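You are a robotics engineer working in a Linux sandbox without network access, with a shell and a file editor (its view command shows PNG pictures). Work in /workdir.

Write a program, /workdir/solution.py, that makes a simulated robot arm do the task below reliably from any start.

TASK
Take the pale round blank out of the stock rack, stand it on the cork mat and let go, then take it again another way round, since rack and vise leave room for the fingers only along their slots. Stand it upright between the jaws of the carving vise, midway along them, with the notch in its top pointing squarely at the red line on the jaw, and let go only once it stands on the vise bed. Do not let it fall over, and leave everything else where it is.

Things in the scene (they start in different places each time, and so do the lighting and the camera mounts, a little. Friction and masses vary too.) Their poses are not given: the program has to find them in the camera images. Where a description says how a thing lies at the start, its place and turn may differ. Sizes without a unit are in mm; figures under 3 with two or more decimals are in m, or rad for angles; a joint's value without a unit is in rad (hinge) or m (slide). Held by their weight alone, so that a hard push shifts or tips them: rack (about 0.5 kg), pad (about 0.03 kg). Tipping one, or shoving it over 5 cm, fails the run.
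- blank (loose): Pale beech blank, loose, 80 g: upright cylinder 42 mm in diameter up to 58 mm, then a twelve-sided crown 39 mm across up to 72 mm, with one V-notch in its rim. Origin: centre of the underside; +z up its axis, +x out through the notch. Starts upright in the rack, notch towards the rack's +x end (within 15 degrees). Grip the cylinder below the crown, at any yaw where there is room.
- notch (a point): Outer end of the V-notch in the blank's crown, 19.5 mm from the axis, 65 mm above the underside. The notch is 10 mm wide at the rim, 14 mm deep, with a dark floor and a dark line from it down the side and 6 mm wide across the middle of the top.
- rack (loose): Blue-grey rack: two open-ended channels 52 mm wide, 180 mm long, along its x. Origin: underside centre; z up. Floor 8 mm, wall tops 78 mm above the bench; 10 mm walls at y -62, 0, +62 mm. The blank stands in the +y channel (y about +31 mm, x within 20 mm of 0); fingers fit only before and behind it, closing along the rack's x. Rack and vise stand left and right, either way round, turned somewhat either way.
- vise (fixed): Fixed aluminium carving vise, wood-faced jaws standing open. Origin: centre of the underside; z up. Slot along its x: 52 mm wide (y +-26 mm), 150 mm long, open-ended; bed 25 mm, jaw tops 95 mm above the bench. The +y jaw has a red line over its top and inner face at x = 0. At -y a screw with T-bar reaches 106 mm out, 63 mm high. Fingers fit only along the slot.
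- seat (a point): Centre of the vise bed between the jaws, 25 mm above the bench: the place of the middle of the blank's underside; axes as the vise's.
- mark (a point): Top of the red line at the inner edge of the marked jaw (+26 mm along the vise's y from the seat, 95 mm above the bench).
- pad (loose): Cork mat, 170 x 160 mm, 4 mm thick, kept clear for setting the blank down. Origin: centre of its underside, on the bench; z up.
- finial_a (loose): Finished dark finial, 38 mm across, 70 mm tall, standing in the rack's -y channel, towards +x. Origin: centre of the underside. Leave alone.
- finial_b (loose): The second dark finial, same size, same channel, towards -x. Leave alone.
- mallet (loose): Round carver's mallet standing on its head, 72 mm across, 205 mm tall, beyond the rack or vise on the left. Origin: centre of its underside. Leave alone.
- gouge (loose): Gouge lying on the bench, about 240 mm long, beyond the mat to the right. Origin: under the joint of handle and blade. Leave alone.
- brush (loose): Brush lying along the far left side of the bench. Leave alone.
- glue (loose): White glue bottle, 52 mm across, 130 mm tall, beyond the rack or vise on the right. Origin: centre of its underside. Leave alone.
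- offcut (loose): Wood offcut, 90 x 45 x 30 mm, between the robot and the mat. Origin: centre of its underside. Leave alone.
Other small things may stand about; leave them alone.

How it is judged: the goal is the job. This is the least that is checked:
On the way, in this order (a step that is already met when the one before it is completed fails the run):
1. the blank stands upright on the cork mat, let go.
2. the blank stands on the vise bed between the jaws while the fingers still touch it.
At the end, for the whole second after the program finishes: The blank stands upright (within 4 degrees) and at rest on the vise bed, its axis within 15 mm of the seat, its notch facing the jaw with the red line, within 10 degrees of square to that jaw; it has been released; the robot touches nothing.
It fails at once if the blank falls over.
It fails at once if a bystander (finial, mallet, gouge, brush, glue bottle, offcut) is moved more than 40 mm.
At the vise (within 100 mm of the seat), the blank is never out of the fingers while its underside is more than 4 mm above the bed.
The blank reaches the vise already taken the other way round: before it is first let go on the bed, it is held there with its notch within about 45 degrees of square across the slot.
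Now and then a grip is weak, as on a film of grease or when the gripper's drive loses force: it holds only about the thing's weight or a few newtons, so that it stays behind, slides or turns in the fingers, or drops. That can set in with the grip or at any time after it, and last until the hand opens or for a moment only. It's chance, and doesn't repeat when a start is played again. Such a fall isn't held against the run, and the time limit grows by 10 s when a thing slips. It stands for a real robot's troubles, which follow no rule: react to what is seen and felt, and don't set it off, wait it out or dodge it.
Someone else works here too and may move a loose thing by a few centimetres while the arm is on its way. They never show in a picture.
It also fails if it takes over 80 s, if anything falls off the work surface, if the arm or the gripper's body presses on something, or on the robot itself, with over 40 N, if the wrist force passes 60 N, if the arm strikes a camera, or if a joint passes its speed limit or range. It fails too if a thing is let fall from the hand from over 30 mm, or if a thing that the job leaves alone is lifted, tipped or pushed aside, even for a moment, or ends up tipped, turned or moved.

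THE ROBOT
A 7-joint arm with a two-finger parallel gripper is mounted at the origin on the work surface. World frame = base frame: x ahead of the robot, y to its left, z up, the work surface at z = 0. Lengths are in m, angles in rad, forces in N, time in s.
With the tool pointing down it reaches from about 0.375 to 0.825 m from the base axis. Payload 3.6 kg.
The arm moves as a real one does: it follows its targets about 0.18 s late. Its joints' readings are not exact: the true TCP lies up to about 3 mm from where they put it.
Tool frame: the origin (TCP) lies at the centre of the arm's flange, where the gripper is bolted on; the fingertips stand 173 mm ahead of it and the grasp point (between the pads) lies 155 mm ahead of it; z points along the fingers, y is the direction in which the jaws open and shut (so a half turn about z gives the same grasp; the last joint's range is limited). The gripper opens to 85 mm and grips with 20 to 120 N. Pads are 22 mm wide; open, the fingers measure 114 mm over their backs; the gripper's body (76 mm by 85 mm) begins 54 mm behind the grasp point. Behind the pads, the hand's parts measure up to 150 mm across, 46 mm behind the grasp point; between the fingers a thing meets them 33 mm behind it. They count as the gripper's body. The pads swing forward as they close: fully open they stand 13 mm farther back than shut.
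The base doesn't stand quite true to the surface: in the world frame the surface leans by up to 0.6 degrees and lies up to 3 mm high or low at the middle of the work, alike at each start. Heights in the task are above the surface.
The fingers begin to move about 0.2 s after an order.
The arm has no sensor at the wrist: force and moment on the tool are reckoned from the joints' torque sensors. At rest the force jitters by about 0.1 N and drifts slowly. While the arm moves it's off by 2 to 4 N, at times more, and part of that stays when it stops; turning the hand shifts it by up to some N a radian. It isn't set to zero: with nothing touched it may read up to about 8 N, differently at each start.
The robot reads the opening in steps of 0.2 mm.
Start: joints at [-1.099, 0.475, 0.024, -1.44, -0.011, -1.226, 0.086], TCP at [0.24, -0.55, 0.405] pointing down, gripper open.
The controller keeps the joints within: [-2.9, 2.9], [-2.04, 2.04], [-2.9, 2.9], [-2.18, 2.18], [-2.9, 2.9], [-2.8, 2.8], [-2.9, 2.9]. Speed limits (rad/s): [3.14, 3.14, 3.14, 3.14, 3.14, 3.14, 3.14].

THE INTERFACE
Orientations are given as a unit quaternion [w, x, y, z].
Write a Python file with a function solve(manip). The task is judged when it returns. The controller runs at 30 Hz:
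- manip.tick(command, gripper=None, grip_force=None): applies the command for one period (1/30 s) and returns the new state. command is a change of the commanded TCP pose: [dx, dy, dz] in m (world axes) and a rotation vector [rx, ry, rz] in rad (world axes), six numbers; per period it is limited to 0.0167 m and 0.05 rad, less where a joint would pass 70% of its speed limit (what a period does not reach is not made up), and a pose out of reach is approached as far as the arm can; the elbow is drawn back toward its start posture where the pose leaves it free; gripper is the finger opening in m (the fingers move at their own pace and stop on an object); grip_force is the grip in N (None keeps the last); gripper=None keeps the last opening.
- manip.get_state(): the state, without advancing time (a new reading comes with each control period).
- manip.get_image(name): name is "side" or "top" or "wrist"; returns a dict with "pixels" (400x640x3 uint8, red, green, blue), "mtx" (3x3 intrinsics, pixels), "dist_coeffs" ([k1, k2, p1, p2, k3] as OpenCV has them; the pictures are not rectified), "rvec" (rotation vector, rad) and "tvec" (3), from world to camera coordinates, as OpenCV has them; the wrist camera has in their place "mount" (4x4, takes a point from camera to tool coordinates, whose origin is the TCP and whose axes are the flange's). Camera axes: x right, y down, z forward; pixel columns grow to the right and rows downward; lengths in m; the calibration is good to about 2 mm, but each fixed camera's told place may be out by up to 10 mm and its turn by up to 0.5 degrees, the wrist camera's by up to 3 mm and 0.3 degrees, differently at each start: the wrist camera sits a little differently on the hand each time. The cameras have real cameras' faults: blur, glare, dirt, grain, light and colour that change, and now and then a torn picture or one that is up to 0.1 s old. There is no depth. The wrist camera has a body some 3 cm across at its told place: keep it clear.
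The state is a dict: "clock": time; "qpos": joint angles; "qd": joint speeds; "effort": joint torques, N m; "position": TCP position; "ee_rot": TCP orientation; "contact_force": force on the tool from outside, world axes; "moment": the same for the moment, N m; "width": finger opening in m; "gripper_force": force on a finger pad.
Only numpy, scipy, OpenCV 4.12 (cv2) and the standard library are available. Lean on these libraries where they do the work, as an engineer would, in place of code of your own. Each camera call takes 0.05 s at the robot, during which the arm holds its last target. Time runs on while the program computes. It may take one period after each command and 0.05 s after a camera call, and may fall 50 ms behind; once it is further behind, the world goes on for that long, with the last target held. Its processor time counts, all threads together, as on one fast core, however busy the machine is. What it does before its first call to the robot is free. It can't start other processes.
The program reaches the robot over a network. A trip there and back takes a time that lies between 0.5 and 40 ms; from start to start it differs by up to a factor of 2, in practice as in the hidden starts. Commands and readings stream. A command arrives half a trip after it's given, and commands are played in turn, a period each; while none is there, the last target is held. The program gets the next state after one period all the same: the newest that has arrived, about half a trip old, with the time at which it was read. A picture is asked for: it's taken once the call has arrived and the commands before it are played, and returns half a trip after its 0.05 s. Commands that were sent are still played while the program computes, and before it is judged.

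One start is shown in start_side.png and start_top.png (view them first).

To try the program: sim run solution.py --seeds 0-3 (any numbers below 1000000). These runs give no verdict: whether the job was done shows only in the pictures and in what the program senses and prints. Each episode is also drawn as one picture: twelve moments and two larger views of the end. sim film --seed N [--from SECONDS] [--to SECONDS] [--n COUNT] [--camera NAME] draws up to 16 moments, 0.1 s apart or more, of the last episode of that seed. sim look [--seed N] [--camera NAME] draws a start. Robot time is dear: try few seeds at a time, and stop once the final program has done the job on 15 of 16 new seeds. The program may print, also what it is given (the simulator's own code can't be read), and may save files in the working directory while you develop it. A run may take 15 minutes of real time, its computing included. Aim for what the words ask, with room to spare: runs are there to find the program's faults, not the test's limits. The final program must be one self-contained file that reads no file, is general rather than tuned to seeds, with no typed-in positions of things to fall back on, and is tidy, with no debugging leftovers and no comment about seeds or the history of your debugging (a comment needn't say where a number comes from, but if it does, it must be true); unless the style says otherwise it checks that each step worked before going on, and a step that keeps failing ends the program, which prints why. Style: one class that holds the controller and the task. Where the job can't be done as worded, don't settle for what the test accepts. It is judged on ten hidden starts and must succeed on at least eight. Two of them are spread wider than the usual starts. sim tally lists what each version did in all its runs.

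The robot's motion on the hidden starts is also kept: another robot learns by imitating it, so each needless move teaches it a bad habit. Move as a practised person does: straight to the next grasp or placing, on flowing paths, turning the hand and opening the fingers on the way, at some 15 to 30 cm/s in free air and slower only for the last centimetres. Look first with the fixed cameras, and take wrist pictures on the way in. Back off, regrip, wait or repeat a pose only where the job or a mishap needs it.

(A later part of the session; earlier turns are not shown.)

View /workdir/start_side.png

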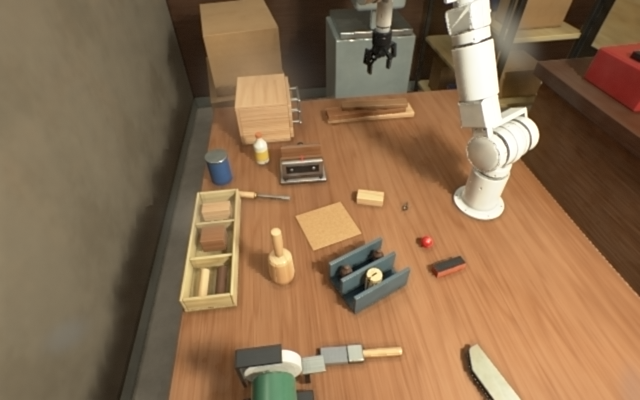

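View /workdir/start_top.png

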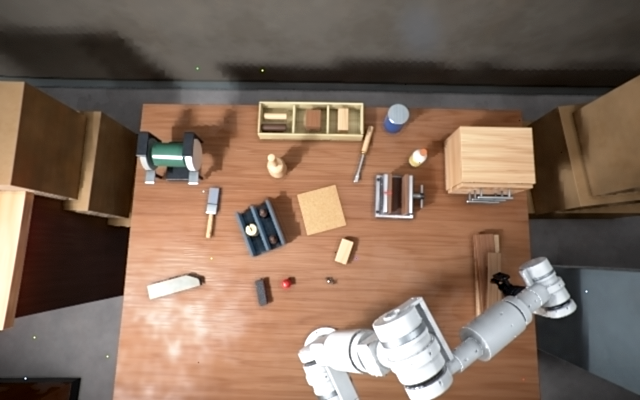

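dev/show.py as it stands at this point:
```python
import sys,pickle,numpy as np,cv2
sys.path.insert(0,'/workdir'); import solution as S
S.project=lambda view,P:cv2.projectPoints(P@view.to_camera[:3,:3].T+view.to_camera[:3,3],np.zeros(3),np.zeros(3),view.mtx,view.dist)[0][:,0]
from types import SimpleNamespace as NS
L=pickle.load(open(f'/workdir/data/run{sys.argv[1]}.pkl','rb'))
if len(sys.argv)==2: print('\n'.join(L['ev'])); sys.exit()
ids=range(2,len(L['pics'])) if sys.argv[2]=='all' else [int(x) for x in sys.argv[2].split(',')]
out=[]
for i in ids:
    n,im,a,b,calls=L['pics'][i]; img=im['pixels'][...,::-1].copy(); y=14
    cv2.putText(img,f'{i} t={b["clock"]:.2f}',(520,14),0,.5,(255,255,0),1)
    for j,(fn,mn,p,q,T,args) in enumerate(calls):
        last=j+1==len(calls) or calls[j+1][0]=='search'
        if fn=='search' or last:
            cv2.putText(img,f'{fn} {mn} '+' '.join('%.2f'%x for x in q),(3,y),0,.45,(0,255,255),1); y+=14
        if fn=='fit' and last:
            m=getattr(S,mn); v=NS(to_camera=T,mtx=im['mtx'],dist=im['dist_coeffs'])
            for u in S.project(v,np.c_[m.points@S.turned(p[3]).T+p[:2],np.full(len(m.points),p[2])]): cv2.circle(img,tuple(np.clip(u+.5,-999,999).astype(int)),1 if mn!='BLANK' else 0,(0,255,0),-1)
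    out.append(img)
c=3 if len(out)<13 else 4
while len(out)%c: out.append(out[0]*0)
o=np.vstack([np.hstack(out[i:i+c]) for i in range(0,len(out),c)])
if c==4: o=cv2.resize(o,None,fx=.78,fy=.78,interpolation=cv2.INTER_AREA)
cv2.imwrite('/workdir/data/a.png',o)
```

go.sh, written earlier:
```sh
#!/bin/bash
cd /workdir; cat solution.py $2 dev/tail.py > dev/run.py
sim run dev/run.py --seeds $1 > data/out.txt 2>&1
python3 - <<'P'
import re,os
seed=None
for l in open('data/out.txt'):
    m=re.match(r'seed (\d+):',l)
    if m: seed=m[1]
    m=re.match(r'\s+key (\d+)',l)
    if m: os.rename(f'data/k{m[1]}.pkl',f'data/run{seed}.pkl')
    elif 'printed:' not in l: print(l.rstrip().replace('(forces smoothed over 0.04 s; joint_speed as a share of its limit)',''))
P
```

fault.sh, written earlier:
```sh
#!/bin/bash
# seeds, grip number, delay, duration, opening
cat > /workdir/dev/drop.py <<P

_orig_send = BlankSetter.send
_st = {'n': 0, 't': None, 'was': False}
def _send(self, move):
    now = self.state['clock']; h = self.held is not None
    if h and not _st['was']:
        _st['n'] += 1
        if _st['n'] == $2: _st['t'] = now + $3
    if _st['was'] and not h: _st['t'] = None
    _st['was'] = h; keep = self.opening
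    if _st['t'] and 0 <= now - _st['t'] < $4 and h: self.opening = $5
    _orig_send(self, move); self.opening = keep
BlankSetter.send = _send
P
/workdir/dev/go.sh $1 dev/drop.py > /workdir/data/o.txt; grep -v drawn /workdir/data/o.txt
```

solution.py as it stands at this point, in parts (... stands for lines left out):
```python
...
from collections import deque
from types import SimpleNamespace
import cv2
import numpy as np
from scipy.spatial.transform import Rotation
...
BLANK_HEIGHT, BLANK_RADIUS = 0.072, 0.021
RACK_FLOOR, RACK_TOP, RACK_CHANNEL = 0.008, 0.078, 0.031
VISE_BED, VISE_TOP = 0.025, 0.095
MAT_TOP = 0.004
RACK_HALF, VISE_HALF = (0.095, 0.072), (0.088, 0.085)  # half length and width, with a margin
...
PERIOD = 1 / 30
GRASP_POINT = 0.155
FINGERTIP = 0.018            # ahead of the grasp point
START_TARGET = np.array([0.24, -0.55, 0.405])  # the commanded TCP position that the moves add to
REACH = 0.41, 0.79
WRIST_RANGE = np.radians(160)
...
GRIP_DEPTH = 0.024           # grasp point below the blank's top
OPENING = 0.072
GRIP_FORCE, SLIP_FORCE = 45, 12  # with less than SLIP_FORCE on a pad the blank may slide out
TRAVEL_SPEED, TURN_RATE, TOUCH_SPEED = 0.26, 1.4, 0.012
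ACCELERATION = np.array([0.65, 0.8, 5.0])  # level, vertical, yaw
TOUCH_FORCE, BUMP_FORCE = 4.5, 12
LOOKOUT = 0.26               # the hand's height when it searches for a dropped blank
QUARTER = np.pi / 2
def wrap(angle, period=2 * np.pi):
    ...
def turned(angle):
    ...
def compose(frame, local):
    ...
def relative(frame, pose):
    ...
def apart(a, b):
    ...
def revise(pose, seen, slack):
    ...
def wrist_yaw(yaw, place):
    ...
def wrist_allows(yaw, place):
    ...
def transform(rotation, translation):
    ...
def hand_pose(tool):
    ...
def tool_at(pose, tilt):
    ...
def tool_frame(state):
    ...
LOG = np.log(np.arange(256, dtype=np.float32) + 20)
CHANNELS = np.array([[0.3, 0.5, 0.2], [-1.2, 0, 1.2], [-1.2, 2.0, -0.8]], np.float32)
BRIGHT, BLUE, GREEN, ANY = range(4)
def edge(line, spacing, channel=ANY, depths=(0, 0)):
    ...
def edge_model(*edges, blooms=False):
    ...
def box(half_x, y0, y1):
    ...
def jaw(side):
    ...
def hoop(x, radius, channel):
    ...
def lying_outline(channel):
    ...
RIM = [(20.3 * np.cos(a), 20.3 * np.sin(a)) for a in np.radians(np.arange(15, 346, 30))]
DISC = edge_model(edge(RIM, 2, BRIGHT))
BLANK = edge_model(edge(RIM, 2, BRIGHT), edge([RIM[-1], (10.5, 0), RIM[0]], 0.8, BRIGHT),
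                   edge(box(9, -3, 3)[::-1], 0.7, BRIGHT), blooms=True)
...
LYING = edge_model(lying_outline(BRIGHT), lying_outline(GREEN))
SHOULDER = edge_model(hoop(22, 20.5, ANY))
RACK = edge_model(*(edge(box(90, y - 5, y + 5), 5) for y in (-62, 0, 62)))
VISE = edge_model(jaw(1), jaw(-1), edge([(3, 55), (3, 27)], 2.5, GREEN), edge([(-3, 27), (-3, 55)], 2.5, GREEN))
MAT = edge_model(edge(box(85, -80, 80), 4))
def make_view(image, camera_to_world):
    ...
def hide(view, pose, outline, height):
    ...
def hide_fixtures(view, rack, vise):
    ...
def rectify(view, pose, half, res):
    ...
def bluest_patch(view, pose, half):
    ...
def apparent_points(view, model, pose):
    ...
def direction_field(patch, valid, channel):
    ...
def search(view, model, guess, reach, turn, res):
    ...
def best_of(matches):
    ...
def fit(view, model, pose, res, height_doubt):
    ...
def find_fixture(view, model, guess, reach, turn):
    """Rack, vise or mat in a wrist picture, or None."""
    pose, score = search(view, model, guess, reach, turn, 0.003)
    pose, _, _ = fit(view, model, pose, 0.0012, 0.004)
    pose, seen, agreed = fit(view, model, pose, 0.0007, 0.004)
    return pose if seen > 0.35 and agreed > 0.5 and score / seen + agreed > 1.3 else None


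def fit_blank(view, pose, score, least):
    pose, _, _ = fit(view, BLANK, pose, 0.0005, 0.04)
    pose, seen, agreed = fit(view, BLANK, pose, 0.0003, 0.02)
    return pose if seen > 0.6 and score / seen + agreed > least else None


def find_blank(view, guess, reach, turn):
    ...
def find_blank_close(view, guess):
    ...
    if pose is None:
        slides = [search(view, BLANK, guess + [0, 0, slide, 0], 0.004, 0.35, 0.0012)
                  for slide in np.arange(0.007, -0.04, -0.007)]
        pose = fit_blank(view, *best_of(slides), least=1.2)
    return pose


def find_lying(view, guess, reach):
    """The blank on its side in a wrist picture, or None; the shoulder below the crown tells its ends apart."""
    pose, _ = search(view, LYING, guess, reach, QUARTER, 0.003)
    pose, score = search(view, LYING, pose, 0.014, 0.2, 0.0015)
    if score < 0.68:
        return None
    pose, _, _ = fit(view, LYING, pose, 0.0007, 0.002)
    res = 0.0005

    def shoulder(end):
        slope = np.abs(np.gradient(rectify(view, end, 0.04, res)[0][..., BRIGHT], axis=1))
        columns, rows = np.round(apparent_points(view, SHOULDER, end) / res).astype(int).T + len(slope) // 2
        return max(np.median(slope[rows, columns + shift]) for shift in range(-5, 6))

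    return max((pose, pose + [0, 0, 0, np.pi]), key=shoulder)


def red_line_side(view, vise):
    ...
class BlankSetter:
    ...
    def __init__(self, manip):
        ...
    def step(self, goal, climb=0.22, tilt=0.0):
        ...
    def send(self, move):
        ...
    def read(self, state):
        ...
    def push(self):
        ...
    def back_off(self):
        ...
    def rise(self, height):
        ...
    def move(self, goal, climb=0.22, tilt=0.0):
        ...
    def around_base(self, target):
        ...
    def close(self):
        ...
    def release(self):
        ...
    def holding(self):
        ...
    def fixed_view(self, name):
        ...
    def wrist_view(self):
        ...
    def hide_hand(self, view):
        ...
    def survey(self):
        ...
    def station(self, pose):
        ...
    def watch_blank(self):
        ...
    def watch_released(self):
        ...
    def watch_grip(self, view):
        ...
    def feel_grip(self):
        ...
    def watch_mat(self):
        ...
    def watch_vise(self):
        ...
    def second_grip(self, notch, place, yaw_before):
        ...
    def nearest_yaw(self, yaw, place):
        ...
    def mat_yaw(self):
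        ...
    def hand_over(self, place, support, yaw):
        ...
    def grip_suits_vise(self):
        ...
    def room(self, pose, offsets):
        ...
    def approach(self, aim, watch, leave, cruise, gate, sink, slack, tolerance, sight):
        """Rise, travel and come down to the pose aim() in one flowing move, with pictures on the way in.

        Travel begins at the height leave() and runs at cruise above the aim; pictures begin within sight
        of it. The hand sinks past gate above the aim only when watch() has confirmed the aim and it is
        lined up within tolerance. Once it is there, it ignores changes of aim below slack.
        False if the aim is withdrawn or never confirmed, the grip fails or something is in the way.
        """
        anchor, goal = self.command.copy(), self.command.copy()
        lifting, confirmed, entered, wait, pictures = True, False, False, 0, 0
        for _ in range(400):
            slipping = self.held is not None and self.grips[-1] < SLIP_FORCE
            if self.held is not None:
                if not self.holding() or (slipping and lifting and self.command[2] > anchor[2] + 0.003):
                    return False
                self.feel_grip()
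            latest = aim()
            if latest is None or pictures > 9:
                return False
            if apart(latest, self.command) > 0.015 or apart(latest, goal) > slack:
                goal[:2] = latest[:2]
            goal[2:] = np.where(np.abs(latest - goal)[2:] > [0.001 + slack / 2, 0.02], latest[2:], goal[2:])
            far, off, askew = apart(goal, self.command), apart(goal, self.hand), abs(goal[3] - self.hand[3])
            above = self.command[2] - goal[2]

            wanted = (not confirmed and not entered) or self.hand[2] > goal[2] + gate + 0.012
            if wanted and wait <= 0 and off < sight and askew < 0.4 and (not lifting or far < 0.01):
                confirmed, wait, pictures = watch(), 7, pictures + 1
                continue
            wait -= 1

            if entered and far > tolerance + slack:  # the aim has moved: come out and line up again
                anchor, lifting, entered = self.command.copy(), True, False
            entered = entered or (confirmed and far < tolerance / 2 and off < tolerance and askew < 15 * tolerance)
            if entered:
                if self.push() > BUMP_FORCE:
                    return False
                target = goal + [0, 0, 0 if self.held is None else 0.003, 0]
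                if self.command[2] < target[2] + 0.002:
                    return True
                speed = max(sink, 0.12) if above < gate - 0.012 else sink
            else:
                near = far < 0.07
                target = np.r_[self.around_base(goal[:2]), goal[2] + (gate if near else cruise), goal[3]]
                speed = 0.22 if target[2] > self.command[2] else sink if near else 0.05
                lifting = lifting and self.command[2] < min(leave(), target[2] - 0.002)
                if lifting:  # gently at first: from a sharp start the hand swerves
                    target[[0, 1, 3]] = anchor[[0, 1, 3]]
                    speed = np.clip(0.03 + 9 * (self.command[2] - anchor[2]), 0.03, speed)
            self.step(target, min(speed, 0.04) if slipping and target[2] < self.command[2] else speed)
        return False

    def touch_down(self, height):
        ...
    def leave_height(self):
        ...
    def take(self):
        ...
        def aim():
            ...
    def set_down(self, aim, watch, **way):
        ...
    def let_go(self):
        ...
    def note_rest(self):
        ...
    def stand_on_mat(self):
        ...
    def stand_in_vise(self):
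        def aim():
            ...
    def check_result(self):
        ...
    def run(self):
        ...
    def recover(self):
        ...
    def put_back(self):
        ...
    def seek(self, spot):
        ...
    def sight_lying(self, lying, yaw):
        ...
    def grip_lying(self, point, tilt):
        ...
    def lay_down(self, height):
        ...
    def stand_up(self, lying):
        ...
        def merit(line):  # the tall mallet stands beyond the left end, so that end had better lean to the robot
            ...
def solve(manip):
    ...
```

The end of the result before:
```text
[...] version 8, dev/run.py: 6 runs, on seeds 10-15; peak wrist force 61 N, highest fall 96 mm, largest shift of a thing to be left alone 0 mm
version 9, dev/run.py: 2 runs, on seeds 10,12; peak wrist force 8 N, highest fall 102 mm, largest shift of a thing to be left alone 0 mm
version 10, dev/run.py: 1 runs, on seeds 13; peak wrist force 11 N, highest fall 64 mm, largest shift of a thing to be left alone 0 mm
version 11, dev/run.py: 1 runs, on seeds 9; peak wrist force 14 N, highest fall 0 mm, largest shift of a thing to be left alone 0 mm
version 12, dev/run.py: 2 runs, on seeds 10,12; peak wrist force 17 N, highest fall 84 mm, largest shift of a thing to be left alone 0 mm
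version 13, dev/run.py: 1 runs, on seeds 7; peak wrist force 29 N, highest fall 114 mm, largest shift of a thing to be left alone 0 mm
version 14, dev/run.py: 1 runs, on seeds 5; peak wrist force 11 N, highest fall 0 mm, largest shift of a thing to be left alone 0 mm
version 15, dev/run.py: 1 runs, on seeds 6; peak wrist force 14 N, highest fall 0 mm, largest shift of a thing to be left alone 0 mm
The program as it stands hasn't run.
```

```bash
cd /workdir && python3 - <<'P'
s=open('solution.py').read()
old=s[s.index("def fit_blank("):s.index("def find_lying(")]
new='''def fit_blank(view, pose, score):
    """The blank's pose, refined from a match of the search, and how well the picture bears it out."""
    pose, _, _ = fit(view, BLANK, pose, 0.0005, 0.04)
    pose, seen, agreed = fit(view, BLANK, pose, 0.0003, 0.02)
    return pose, score / seen + agreed if seen > 0.6 else 0


def find_blank(view, guess, reach, turn):
    """The top of the upright blank in a wrist picture from above it, or None."""
    guess, _ = search(view, BLANK, guess, reach, turn, 0.002)
    ways = [search(view, BLANK, guess + [0, 0, 0, flip], 0.004, 0.25, 0.001) for flip in (0, np.pi)]
    pose, quality = fit_blank(view, *best_of(ways))
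    return pose if quality > 1.33 else None


def find_blank_close(view, guess):
    """The top of the blank between the fingers, where it was last or slid along its axis; or None."""
    pose, quality = fit_blank(view, *search(view, BLANK, guess, 0.007, 0.2, 0.001))
    if quality < 1.25:
        slides = [search(view, BLANK, guess + [0, 0, slide, 0], 0.004, 0.35, 0.0012)
                  for slide in np.arange(0.007, -0.04, -0.007)]
        pose, quality = best_of([(pose, quality), fit_blank(view, *best_of(slides))])
    return pose if quality > 1.12 else None


'''
s=s.replace(old,new)
s=s.replace("                if self.command[2] < target[2] + 0.002:\n","                if abs(self.command[2] - target[2]) < 0.002:\n")
open('solution.py','w').write(s)
P
cat dev/marg.py; python3 -m pyflakes solution.py 2>&1 | head; awk 'length>120' solution.py
dev/fault.sh 10,11 1 1.2 0.2 0.046
```

```text
import sys,pickle,numpy as np,re
for seed in sys.argv[1:]:
    L=pickle.load(open(f'/workdir/data/run{seed}.pkl','rb')); R={}
    for n,im,a,b,calls in L['pics'][2:]:
        i=0
        while i<len(calls):
            j=i
            while j<len(calls) and calls[j][0]=='search': j+=1
            k=j
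            while k<len(calls) and calls[k][0]=='fit': k+=1
            if k>j:
                ns=j-i; name=calls[j][1]+({1:'close',3:'far'}.get(ns,'slid') if calls[j][1]=='BLANK' else '')
                sc=max(c[3][0] for c in calls[i+(ns==3):j]); seen,ag=calls[k-1][3]
                R.setdefault(name,[]).append('%.2f'%(sc/max(seen,.01)+ag)+('*' if seen<(.6 if 'BL' in name else .35) else ''))
            i=k if k>i else i+1
    print(seed,' | '.join(k+' '+' '.join(v) for k,v in R.items()))
seed 10: ran (36.23 s, 0.59 s of it while the program computed)
  peaks : {'wrist_N': 10.41, 'joint_speed': 0.52}
    The blank has slipped out of the fingers.
    The blank has fallen over: standing it up on the mat.
    The blank stands 2.3 mm from the seat, its notch -0.3 degrees from square.
    END blank in vise frame [0.3 -2.3 3.1 89.8]
    WEAK 5.42..5.52
    pics 18 takes 2
seed 11: ran (36.6 s, 0.54 s of it while the program computed)
  peaks : {'wrist_N': 17.4, 'joint_speed': 0.44}
    The blank has slipped out of the fingers.
    The blank has fallen over: standing it up on the mat.
    The blank stands 1.1 mm from the seat, its notch -0.0 degrees from square.
    END blank in vise frame [0.4 -0.6 3.8 89.9]
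    WEAK 5.68..5.82
    pics 17 takes 2
2 run
```

```bash
cd /workdir && cat > dev/shift.py <<'P'

_orig_survey = BlankSetter.survey
def _survey(self):
    _orig_survey(self)
    a = (self.rack[0] * 1e5) % 6.283
    d = np.array([0.04 * np.cos(a), 0.04 * np.sin(a), 0, 0])
    print('shift', d[:2], 'in rack axes', turned(-self.rack[3]) @ d[:2])
    self.rack = self.rack + d + [0, 0, 0, 0.08]; self.blank = self.blank + d
BlankSetter.survey = _survey
P
dev/go.sh 24,25 dev/shift.py > data/o.txt; grep -v drawn data/o.txt; dev/fault.sh 15 2 1.9 0.2 0.046
```

```text
seed 24: ran (24.62 s, 0.41 s of it while the program computed)
  peaks : {'wrist_N': 12.92, 'joint_speed': 0.42}; upsets: ['pad was moved 35 mm at 3.3 s']
    shift [0.03117822 0.0250583 ] in rack axes [0.03117822 0.0250583 ]
    The blank is not where it should be, or something is in the way.
    The blank stands 1.4 mm from the seat, its notch -1.6 degrees from square.
    END blank in vise frame [1.2 0.2 3.1 88.6]
    pics 29 takes 3
seed 25: ran (15.2 s, 0.38 s of it while the program computed)
  peaks : {'wrist_N': 12.22, 'joint_speed': 0.32}
    shift [-0.03753922  0.01381328] in rack axes [-0.03457026  0.02012205]
    The blank stands 2.6 mm from the seat, its notch -0.1 degrees from square.
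    END blank in vise frame [-3.0 -0.6 0.7 90.0]
    pics 15 takes 2
2 run
seed 15: ran (20.98 s, 0.47 s of it while the program computed)
  peaks : {'wrist_N': 15.53, 'joint_speed': 0.39}
    The blank has slipped out of the fingers.
    The blank stands 2.0 mm from the seat, its notch -0.3 degrees from square.
    END blank in vise frame [-1.3 0.1 1.5 89.9]
    WEAK 5.12..12.04
    pics 24 takes 3
1 run
```

```bash
cd /workdir && python3 dev/show.py 24; python3 dev/marg.py 24 25 15; python3 dev/show.py 15
```

```text
  0.46 < survey None pic1 331ms hand [244.2 -548.6 249.3 -66.1] blank [607.2 380.1 80.0 0.0] held None rack [589.2 349.1 78.0 4.6] vise [562.0 -268.0 95.0 0.0] mat [666.0 136.0 4.0 -13.5]
  0.46 > take
  4.44 < watch_blank False pic2 29ms hand [586.0 329.8 193.9 -85.8] blank [607.2 380.1 80.0 0.0] held None rack [589.2 349.1 78.0 4.6]
  4.75 < watch_blank False pic3 41ms hand [599.7 363.6 167.4 -85.8] blank [586.0 341.7 79.5 13.2] held None rack [572.9 310.4 77.2 -0.7]
  5.06 < watch_blank True pic4 20ms hand [604.1 372.9 138.5 -88.6] blank [585.3 340.5 80.4 13.0] held None rack [572.9 310.4 77.2 -0.7]
  5.37 < watch_blank False pic5 21ms hand [591.5 353.6 106.2 -90.9] blank [585.3 340.5 80.4 13.0] held None rack [572.9 310.4 77.2 -0.7]
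  5.67 < watch_blank False pic6 31ms hand [587.5 339.1 99.4 -91.4] blank [585.3 340.5 80.4 13.0] held None rack [572.9 310.4 77.2 -0.7]
  5.99 < watch_blank False pic7 30ms hand [585.6 339.5 99.7 -91.2] blank [585.3 340.5 80.4 13.0] held None rack [572.9 310.4 77.2 -0.7]
  6.30 < watch_blank False pic8 30ms hand [584.6 340.2 99.7 -91.1] blank [585.3 340.5 80.4 13.0] held None rack [572.9 310.4 77.2 -0.7]
  6.62 < watch_blank False pic9 32ms hand [584.1 339.9 99.8 -91.1] blank [585.3 340.5 80.4 13.0] held None rack [572.9 310.4 77.2 -0.7]
  6.92 < watch_blank False pic10 31ms hand [584.8 340.3 100.8 -91.1] blank [585.3 340.5 80.4 13.0] held None rack [572.9 310.4 77.2 -0.7]
  7.23 < watch_blank False pic11 32ms hand [586.0 340.9 100.2 -90.8] blank [585.3 340.5 80.4 13.0] held None rack [572.9 310.4 77.2 -0.7]
  7.23 < approach False hand [586.0 340.9 100.2 -90.8] w 71.9
  7.27 > seek
  7.83 < rise None hand [586.8 340.5 150.4 -90.8] w 71.9
  8.77 < move None hand [585.1 382.2 257.6 -90.6] w 71.9
  8.85 < seek None hand [585.5 381.6 258.3 -90.7] w 71.9
  8.85 < take None hand [585.5 381.6 258.3 -90.7] w 71.9
  8.85 > take
  8.96 < watch_blank False pic13 45ms hand [586.1 380.9 258.6 -90.7] blank [585.8 341.9 78.9 12.7] held None rack [572.0 310.4 78.6 -0.7]
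  9.28 < watch_blank True pic14 23ms hand [585.5 370.2 245.4 -90.4] blank [586.2 340.6 77.1 12.8] held None rack [572.0 310.4 78.6 -0.7]
  9.58 < watch_blank True pic15 22ms hand [587.3 346.3 218.6 -90.9] blank [585.6 342.6 78.4 13.3] held None rack [572.0 310.4 78.6 -0.7]
  9.89 < watch_blank True pic16 22ms hand [586.7 342.1 189.6 -90.8] blank [585.7 341.2 74.4 13.1] held None rack [572.0 310.4 78.6 -0.7]
 10.20 < watch_blank True pic17 24ms hand [586.6 341.8 158.8 -90.8] blank [585.9 341.6 79.7 12.8] held None rack [572.0 310.4 78.6 -0.7]
 10.51 < watch_blank False pic18 22ms hand [586.3 342.3 129.4 -90.8] blank [585.9 341.6 79.7 12.8] held None rack [572.0 310.4 78.6 -0.7]
 11.04 < approach True hand [586.2 342.2 73.0 -90.7] w 71.9
 11.51 < close True hand [586.6 342.5 57.2 -90.8] w 40.8
 11.51 < take None hand [586.6 342.5 57.2 -90.8] w 40.8
 11.51 > stand_on_mat
 12.96 < watch_mat True pic19 31ms hand [641.1 207.7 176.2 -55.5] blank [585.9 341.6 79.7 12.8] held [1.6 2.6 24.2 103.5] mat [646.8 107.5 4.0 -14.9]
 13.27 < watch_mat True pic20 32ms hand [651.5 163.8 159.0 -52.8] blank [585.9 341.6 79.7 12.8] held [1.2 2.4 23.8 103.6] mat [645.6 109.2 4.0 -14.9]
 13.58 < watch_mat True pic21 30ms hand [647.1 122.4 115.8 -53.3] blank [585.9 341.6 79.7 12.8] held [1.1 2.6 23.6 103.3] mat [645.2 109.7 4.0 -15.0]
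 13.88 < approach True hand [644.2 111.1 77.9 -53.4] w 40.8
 14.78 < touch_down True hand [643.4 109.0 53.1 -53.4] w 40.8
 15.08 < release None hand [642.9 109.4 52.1 -53.5] w 50.4
 15.08 < stand_on_mat True hand [642.9 109.4 52.1 -53.5] w 50.4
 15.08 > take
 16.59 < watch_blank False pic22 32ms hand [647.2 110.4 100.3 -113.5] blank [644.6 108.5 74.6 49.9] held None
 16.90 < watch_blank True pic23 22ms hand [646.6 112.6 98.4 -126.6] blank [644.3 108.3 74.2 50.0] held None
 17.37 < approach True hand [645.3 110.4 66.9 -130.1] w 71.9
 17.83 < close True hand [644.4 106.8 50.4 -130.3] w 40.9
 17.83 < take None hand [644.4 106.8 50.4 -130.3] w 40.9
 17.83 > stand_in_vise
 19.68 < watch_vise False pic24 31ms hand [587.7 -161.5 198.5 -93.0] blank [644.3 108.3 74.2 50.0] held [0.0 2.4 27.4 -179.9] vise [570.4 -285.3 95.7 -0.9]
 19.98 < watch_vise True pic25 34ms hand [576.8 -219.6 196.0 -89.9] blank [644.3 108.3 74.2 50.0] held [0.1 2.3 27.5 -179.7] vise [571.5 -284.1 95.7 0.4]
 20.30 < watch_vise True pic26 31ms hand [571.0 -263.5 180.8 -90.1] blank [644.3 108.3 74.2 50.0] held [0.1 2.4 27.2 -179.7] vise [572.2 -284.8 95.7 1.0]
 20.61 < watch_vise True pic27 31ms hand [570.5 -281.4 167.1 -90.3] blank [644.3 108.3 74.2 50.0] held [0.1 2.3 27.4 -179.7] vise [572.1 -285.6 95.7 0.8]
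 21.61 < approach True hand [570.3 -284.9 90.0 -90.2] w 40.9
 22.18 < touch_down True hand [570.0 -285.4 70.6 -90.3] w 40.9
 22.48 < release None hand [570.0 -285.2 70.0 -90.3] w 50.4
 22.48 < stand_in_vise True hand [570.0 -285.2 70.0 -90.3] w 50.4
 23.07 < rise None hand [569.5 -284.7 126.5 -90.2] w 71.9
 23.16 < watch_blank True pic28 25ms hand [570.0 -284.4 135.1 -90.2] blank [572.5 -284.3 97.9 -270.7] held None
 23.16 < check_result True hand [570.0 -284.4 135.1 -90.2] w 71.9
 23.16 end
24 BLANKfar 1.20 1.79 1.80 1.10 1.06 1.06 1.14 1.11 1.10 1.11 1.83 1.81 1.76 1.77 1.52 1.79 0.99 1.78 1.57 1.92 1.90 | RACK 1.54 1.71 | BLANKclose 1.69 1.72 1.69 1.57 1.55 1.64 1.58 | MAT 1.65 1.67 1.53 | VISE 1.51 1.57 1.73 1.80 1.86
25 BLANKfar 1.52 1.79 1.79 1.77 1.89 1.86 | RACK 1.58 | BLANKclose 1.39 1.45 1.49 1.53 1.62 1.55 1.63 1.60 | MAT 1.55 1.70 1.58 | VISE 1.49 1.67 1.65 1.81 1.75
15 BLANKfar 1.54 1.84 1.90 1.86 1.92 1.80 1.71 1.90 1.89 1.90 1.90 1.94 | RACK 1.74 | BLANKclose 1.56 1.60 1.61 1.61 1.59 1.71 1.63 1.63 1.64 1.84 1.84 | MAT 1.61 1.68 1.71 1.67 | VISE 1.60 1.77 1.80 1.85* 1.83 1.84
  0.51 < survey None pic1 321ms hand [244.2 -548.6 249.3 -66.1] blank [539.2 -251.0 80.0 5.0] held None rack [518.0 -284.0 78.0 5.0] vise [494.0 344.0 95.0 -25.7] mat [586.0 60.0 4.0 9.0]
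  0.51 > take
  2.29 < watch_blank False pic2 42ms hand [501.4 -287.8 191.5 -85.3] blank [541.0 -253.0 82.9 7.0] held None rack [524.8 -286.9 79.9 5.0]
  2.61 < watch_blank True pic3 22ms hand [529.1 -263.3 163.1 -85.4] blank [541.0 -254.3 85.1 7.1] held None rack [524.8 -286.9 79.9 5.0]
  2.92 < watch_blank True pic4 22ms hand [540.1 -254.9 133.3 -85.3] blank [541.0 -253.8 82.7 6.7] held None rack [524.8 -286.9 79.9 5.0]
  3.46 < approach True hand [540.7 -253.4 77.3 -85.3] w 71.9
  3.92 < close True hand [540.3 -253.1 60.6 -85.4] w 40.8
  3.92 < take None hand [540.3 -253.1 60.6 -85.4] w 40.8
  3.92 > stand_on_mat
  5.69 < watch_mat True pic6 31ms hand [573.4 -23.1 174.1 -55.7] blank [541.0 -253.8 82.7 6.7] held [1.2 3.4 14.4 91.8] mat [591.3 57.7 4.0 9.0]
  6.01 < watch_mat True pic7 32ms hand [578.9 10.8 175.4 -55.2] blank [541.0 -253.8 82.7 6.7] held [1.0 3.5 14.1 91.6] mat [590.6 58.7 4.0 9.4]
  6.33 < watch_mat True pic8 28ms hand [587.1 49.2 140.8 -54.3] blank [541.0 -253.8 82.7 6.7] held [1.2 3.3 14.5 91.8] mat [590.7 57.5 4.0 9.3]
  6.64 < watch_mat True pic9 27ms hand [587.4 56.6 98.1 -54.5] blank [541.0 -253.8 82.7 6.7] held [0.9 3.4 13.9 91.7] mat [591.0 56.8 4.0 9.2]
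  6.81 < approach True hand [587.2 57.2 80.5 -54.5] w 40.2
  7.28 < touch_down True hand [586.9 57.1 64.1 -54.5] w 40.2
  7.61 < release None hand [585.0 56.9 63.1 -54.5] w 53.6
  7.61 < stand_on_mat True hand [585.0 56.9 63.1 -54.5] w 53.6
  7.61 > take
  8.86 < watch_released True pic10 11ms hand [587.7 54.1 50.3 21.0] blank [590.2 58.4 78.0 37.2] held None
  9.32 < approach True hand [587.2 51.5 50.2 35.7] w 71.9
  9.79 < close True hand [586.2 56.9 53.8 36.9] w 40.8
  9.79 < take None hand [586.2 56.9 53.8 36.9] w 40.8
  9.79 > stand_in_vise
 11.28 < watch_vise False pic11 31ms hand [525.9 238.5 201.2 60.5] blank [590.2 58.4 78.0 37.2] held [-0.1 3.0 24.7 0.7] vise [488.9 340.8 97.0 -26.6]
 11.59 < watch_vise True pic12 28ms hand [506.8 291.0 197.5 62.2] blank [590.2 58.4 78.0 37.2] held [-0.1 3.0 24.7 0.6] vise [489.5 341.9 97.0 -25.7]
 11.91 < watch_vise True pic13 27ms hand [495.8 327.2 182.2 62.4] blank [590.2 58.4 78.0 37.2] held [-0.1 3.0 24.6 0.5] vise [489.2 341.9 97.0 -25.9]
 12.01 < approach False hand [494.7 331.7 177.4 62.3] w 45.9
 12.04 < stand_in_vise False hand [494.3 333.1 176.3 62.3] w 45.9
 12.04 > recover
 12.44 < release None hand [492.9 338.5 177.2 62.3] w 50.9
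 12.44 > seek
 12.44 < rise None hand [492.9 338.5 177.2 62.3] w 50.9
 13.44 < move None hand [475.2 300.6 258.6 62.1] w 71.9
 13.57 < seek None hand [474.2 302.7 259.1 62.3] w 71.9
 13.57 < recover None hand [474.2 302.7 259.1 62.3] w 71.9
 13.57 > take
 13.69 < watch_blank False pic15 31ms hand [472.6 305.3 259.7 62.7] blank [493.5 345.3 102.3 63.8] held None
 14.01 < watch_blank True pic16 19ms hand [480.5 313.7 247.5 63.2] blank [493.9 345.3 102.9 64.7] held None
 14.32 < watch_blank True pic17 22ms hand [489.6 337.7 217.4 63.8] blank [493.9 344.7 101.7 63.9] held None
 14.64 < watch_blank True pic18 23ms hand [493.4 346.8 189.4 63.9] blank [493.9 344.1 99.3 63.9] held None
 14.96 < watch_blank True pic19 24ms hand [495.1 344.0 159.3 63.6] blank [494.2 344.0 99.8 63.8] held None
 15.28 < watch_blank True pic20 23ms hand [494.8 343.8 129.9 63.5] blank [494.6 344.0 100.0 63.9] held None
 15.64 < approach True hand [493.6 345.3 94.9 63.7] w 71.9
 16.11 < close True hand [493.5 345.1 77.4 63.7] w 40.8
 16.11 < take None hand [493.5 345.1 77.4 63.7] w 40.8
 16.11 > stand_in_vise
 16.18 < watch_vise False pic21 30ms hand [493.3 345.0 77.3 63.7] blank [494.6 344.0 100.0 63.9] held [-0.8 3.0 22.4 -0.1] vise [489.2 341.9 97.0 -25.9]
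 16.50 < watch_vise True pic22 27ms hand [491.0 343.4 79.0 63.7] blank [494.6 344.0 100.0 63.9] held [0.0 2.9 23.3 -0.1] vise [490.5 342.4 97.0 -26.1]
 17.93 < approach True hand [492.0 341.4 97.7 63.7] w 40.8
 18.53 < touch_down True hand [492.0 341.3 77.3 63.7] w 40.8
 18.87 < release None hand [491.7 341.5 76.7 63.7] w 53.9
 18.87 < stand_in_vise True hand [491.7 341.5 76.7 63.7] w 53.9
 19.43 < rise None hand [491.6 340.6 126.2 63.7] w 71.9
 19.52 < watch_blank True pic23 20ms hand [491.8 340.8 135.4 63.7] blank [488.5 342.7 99.7 63.6] held None
 19.52 < check_result True hand [491.8 340.8 135.4 63.7] w 71.9
 19.52 end
```

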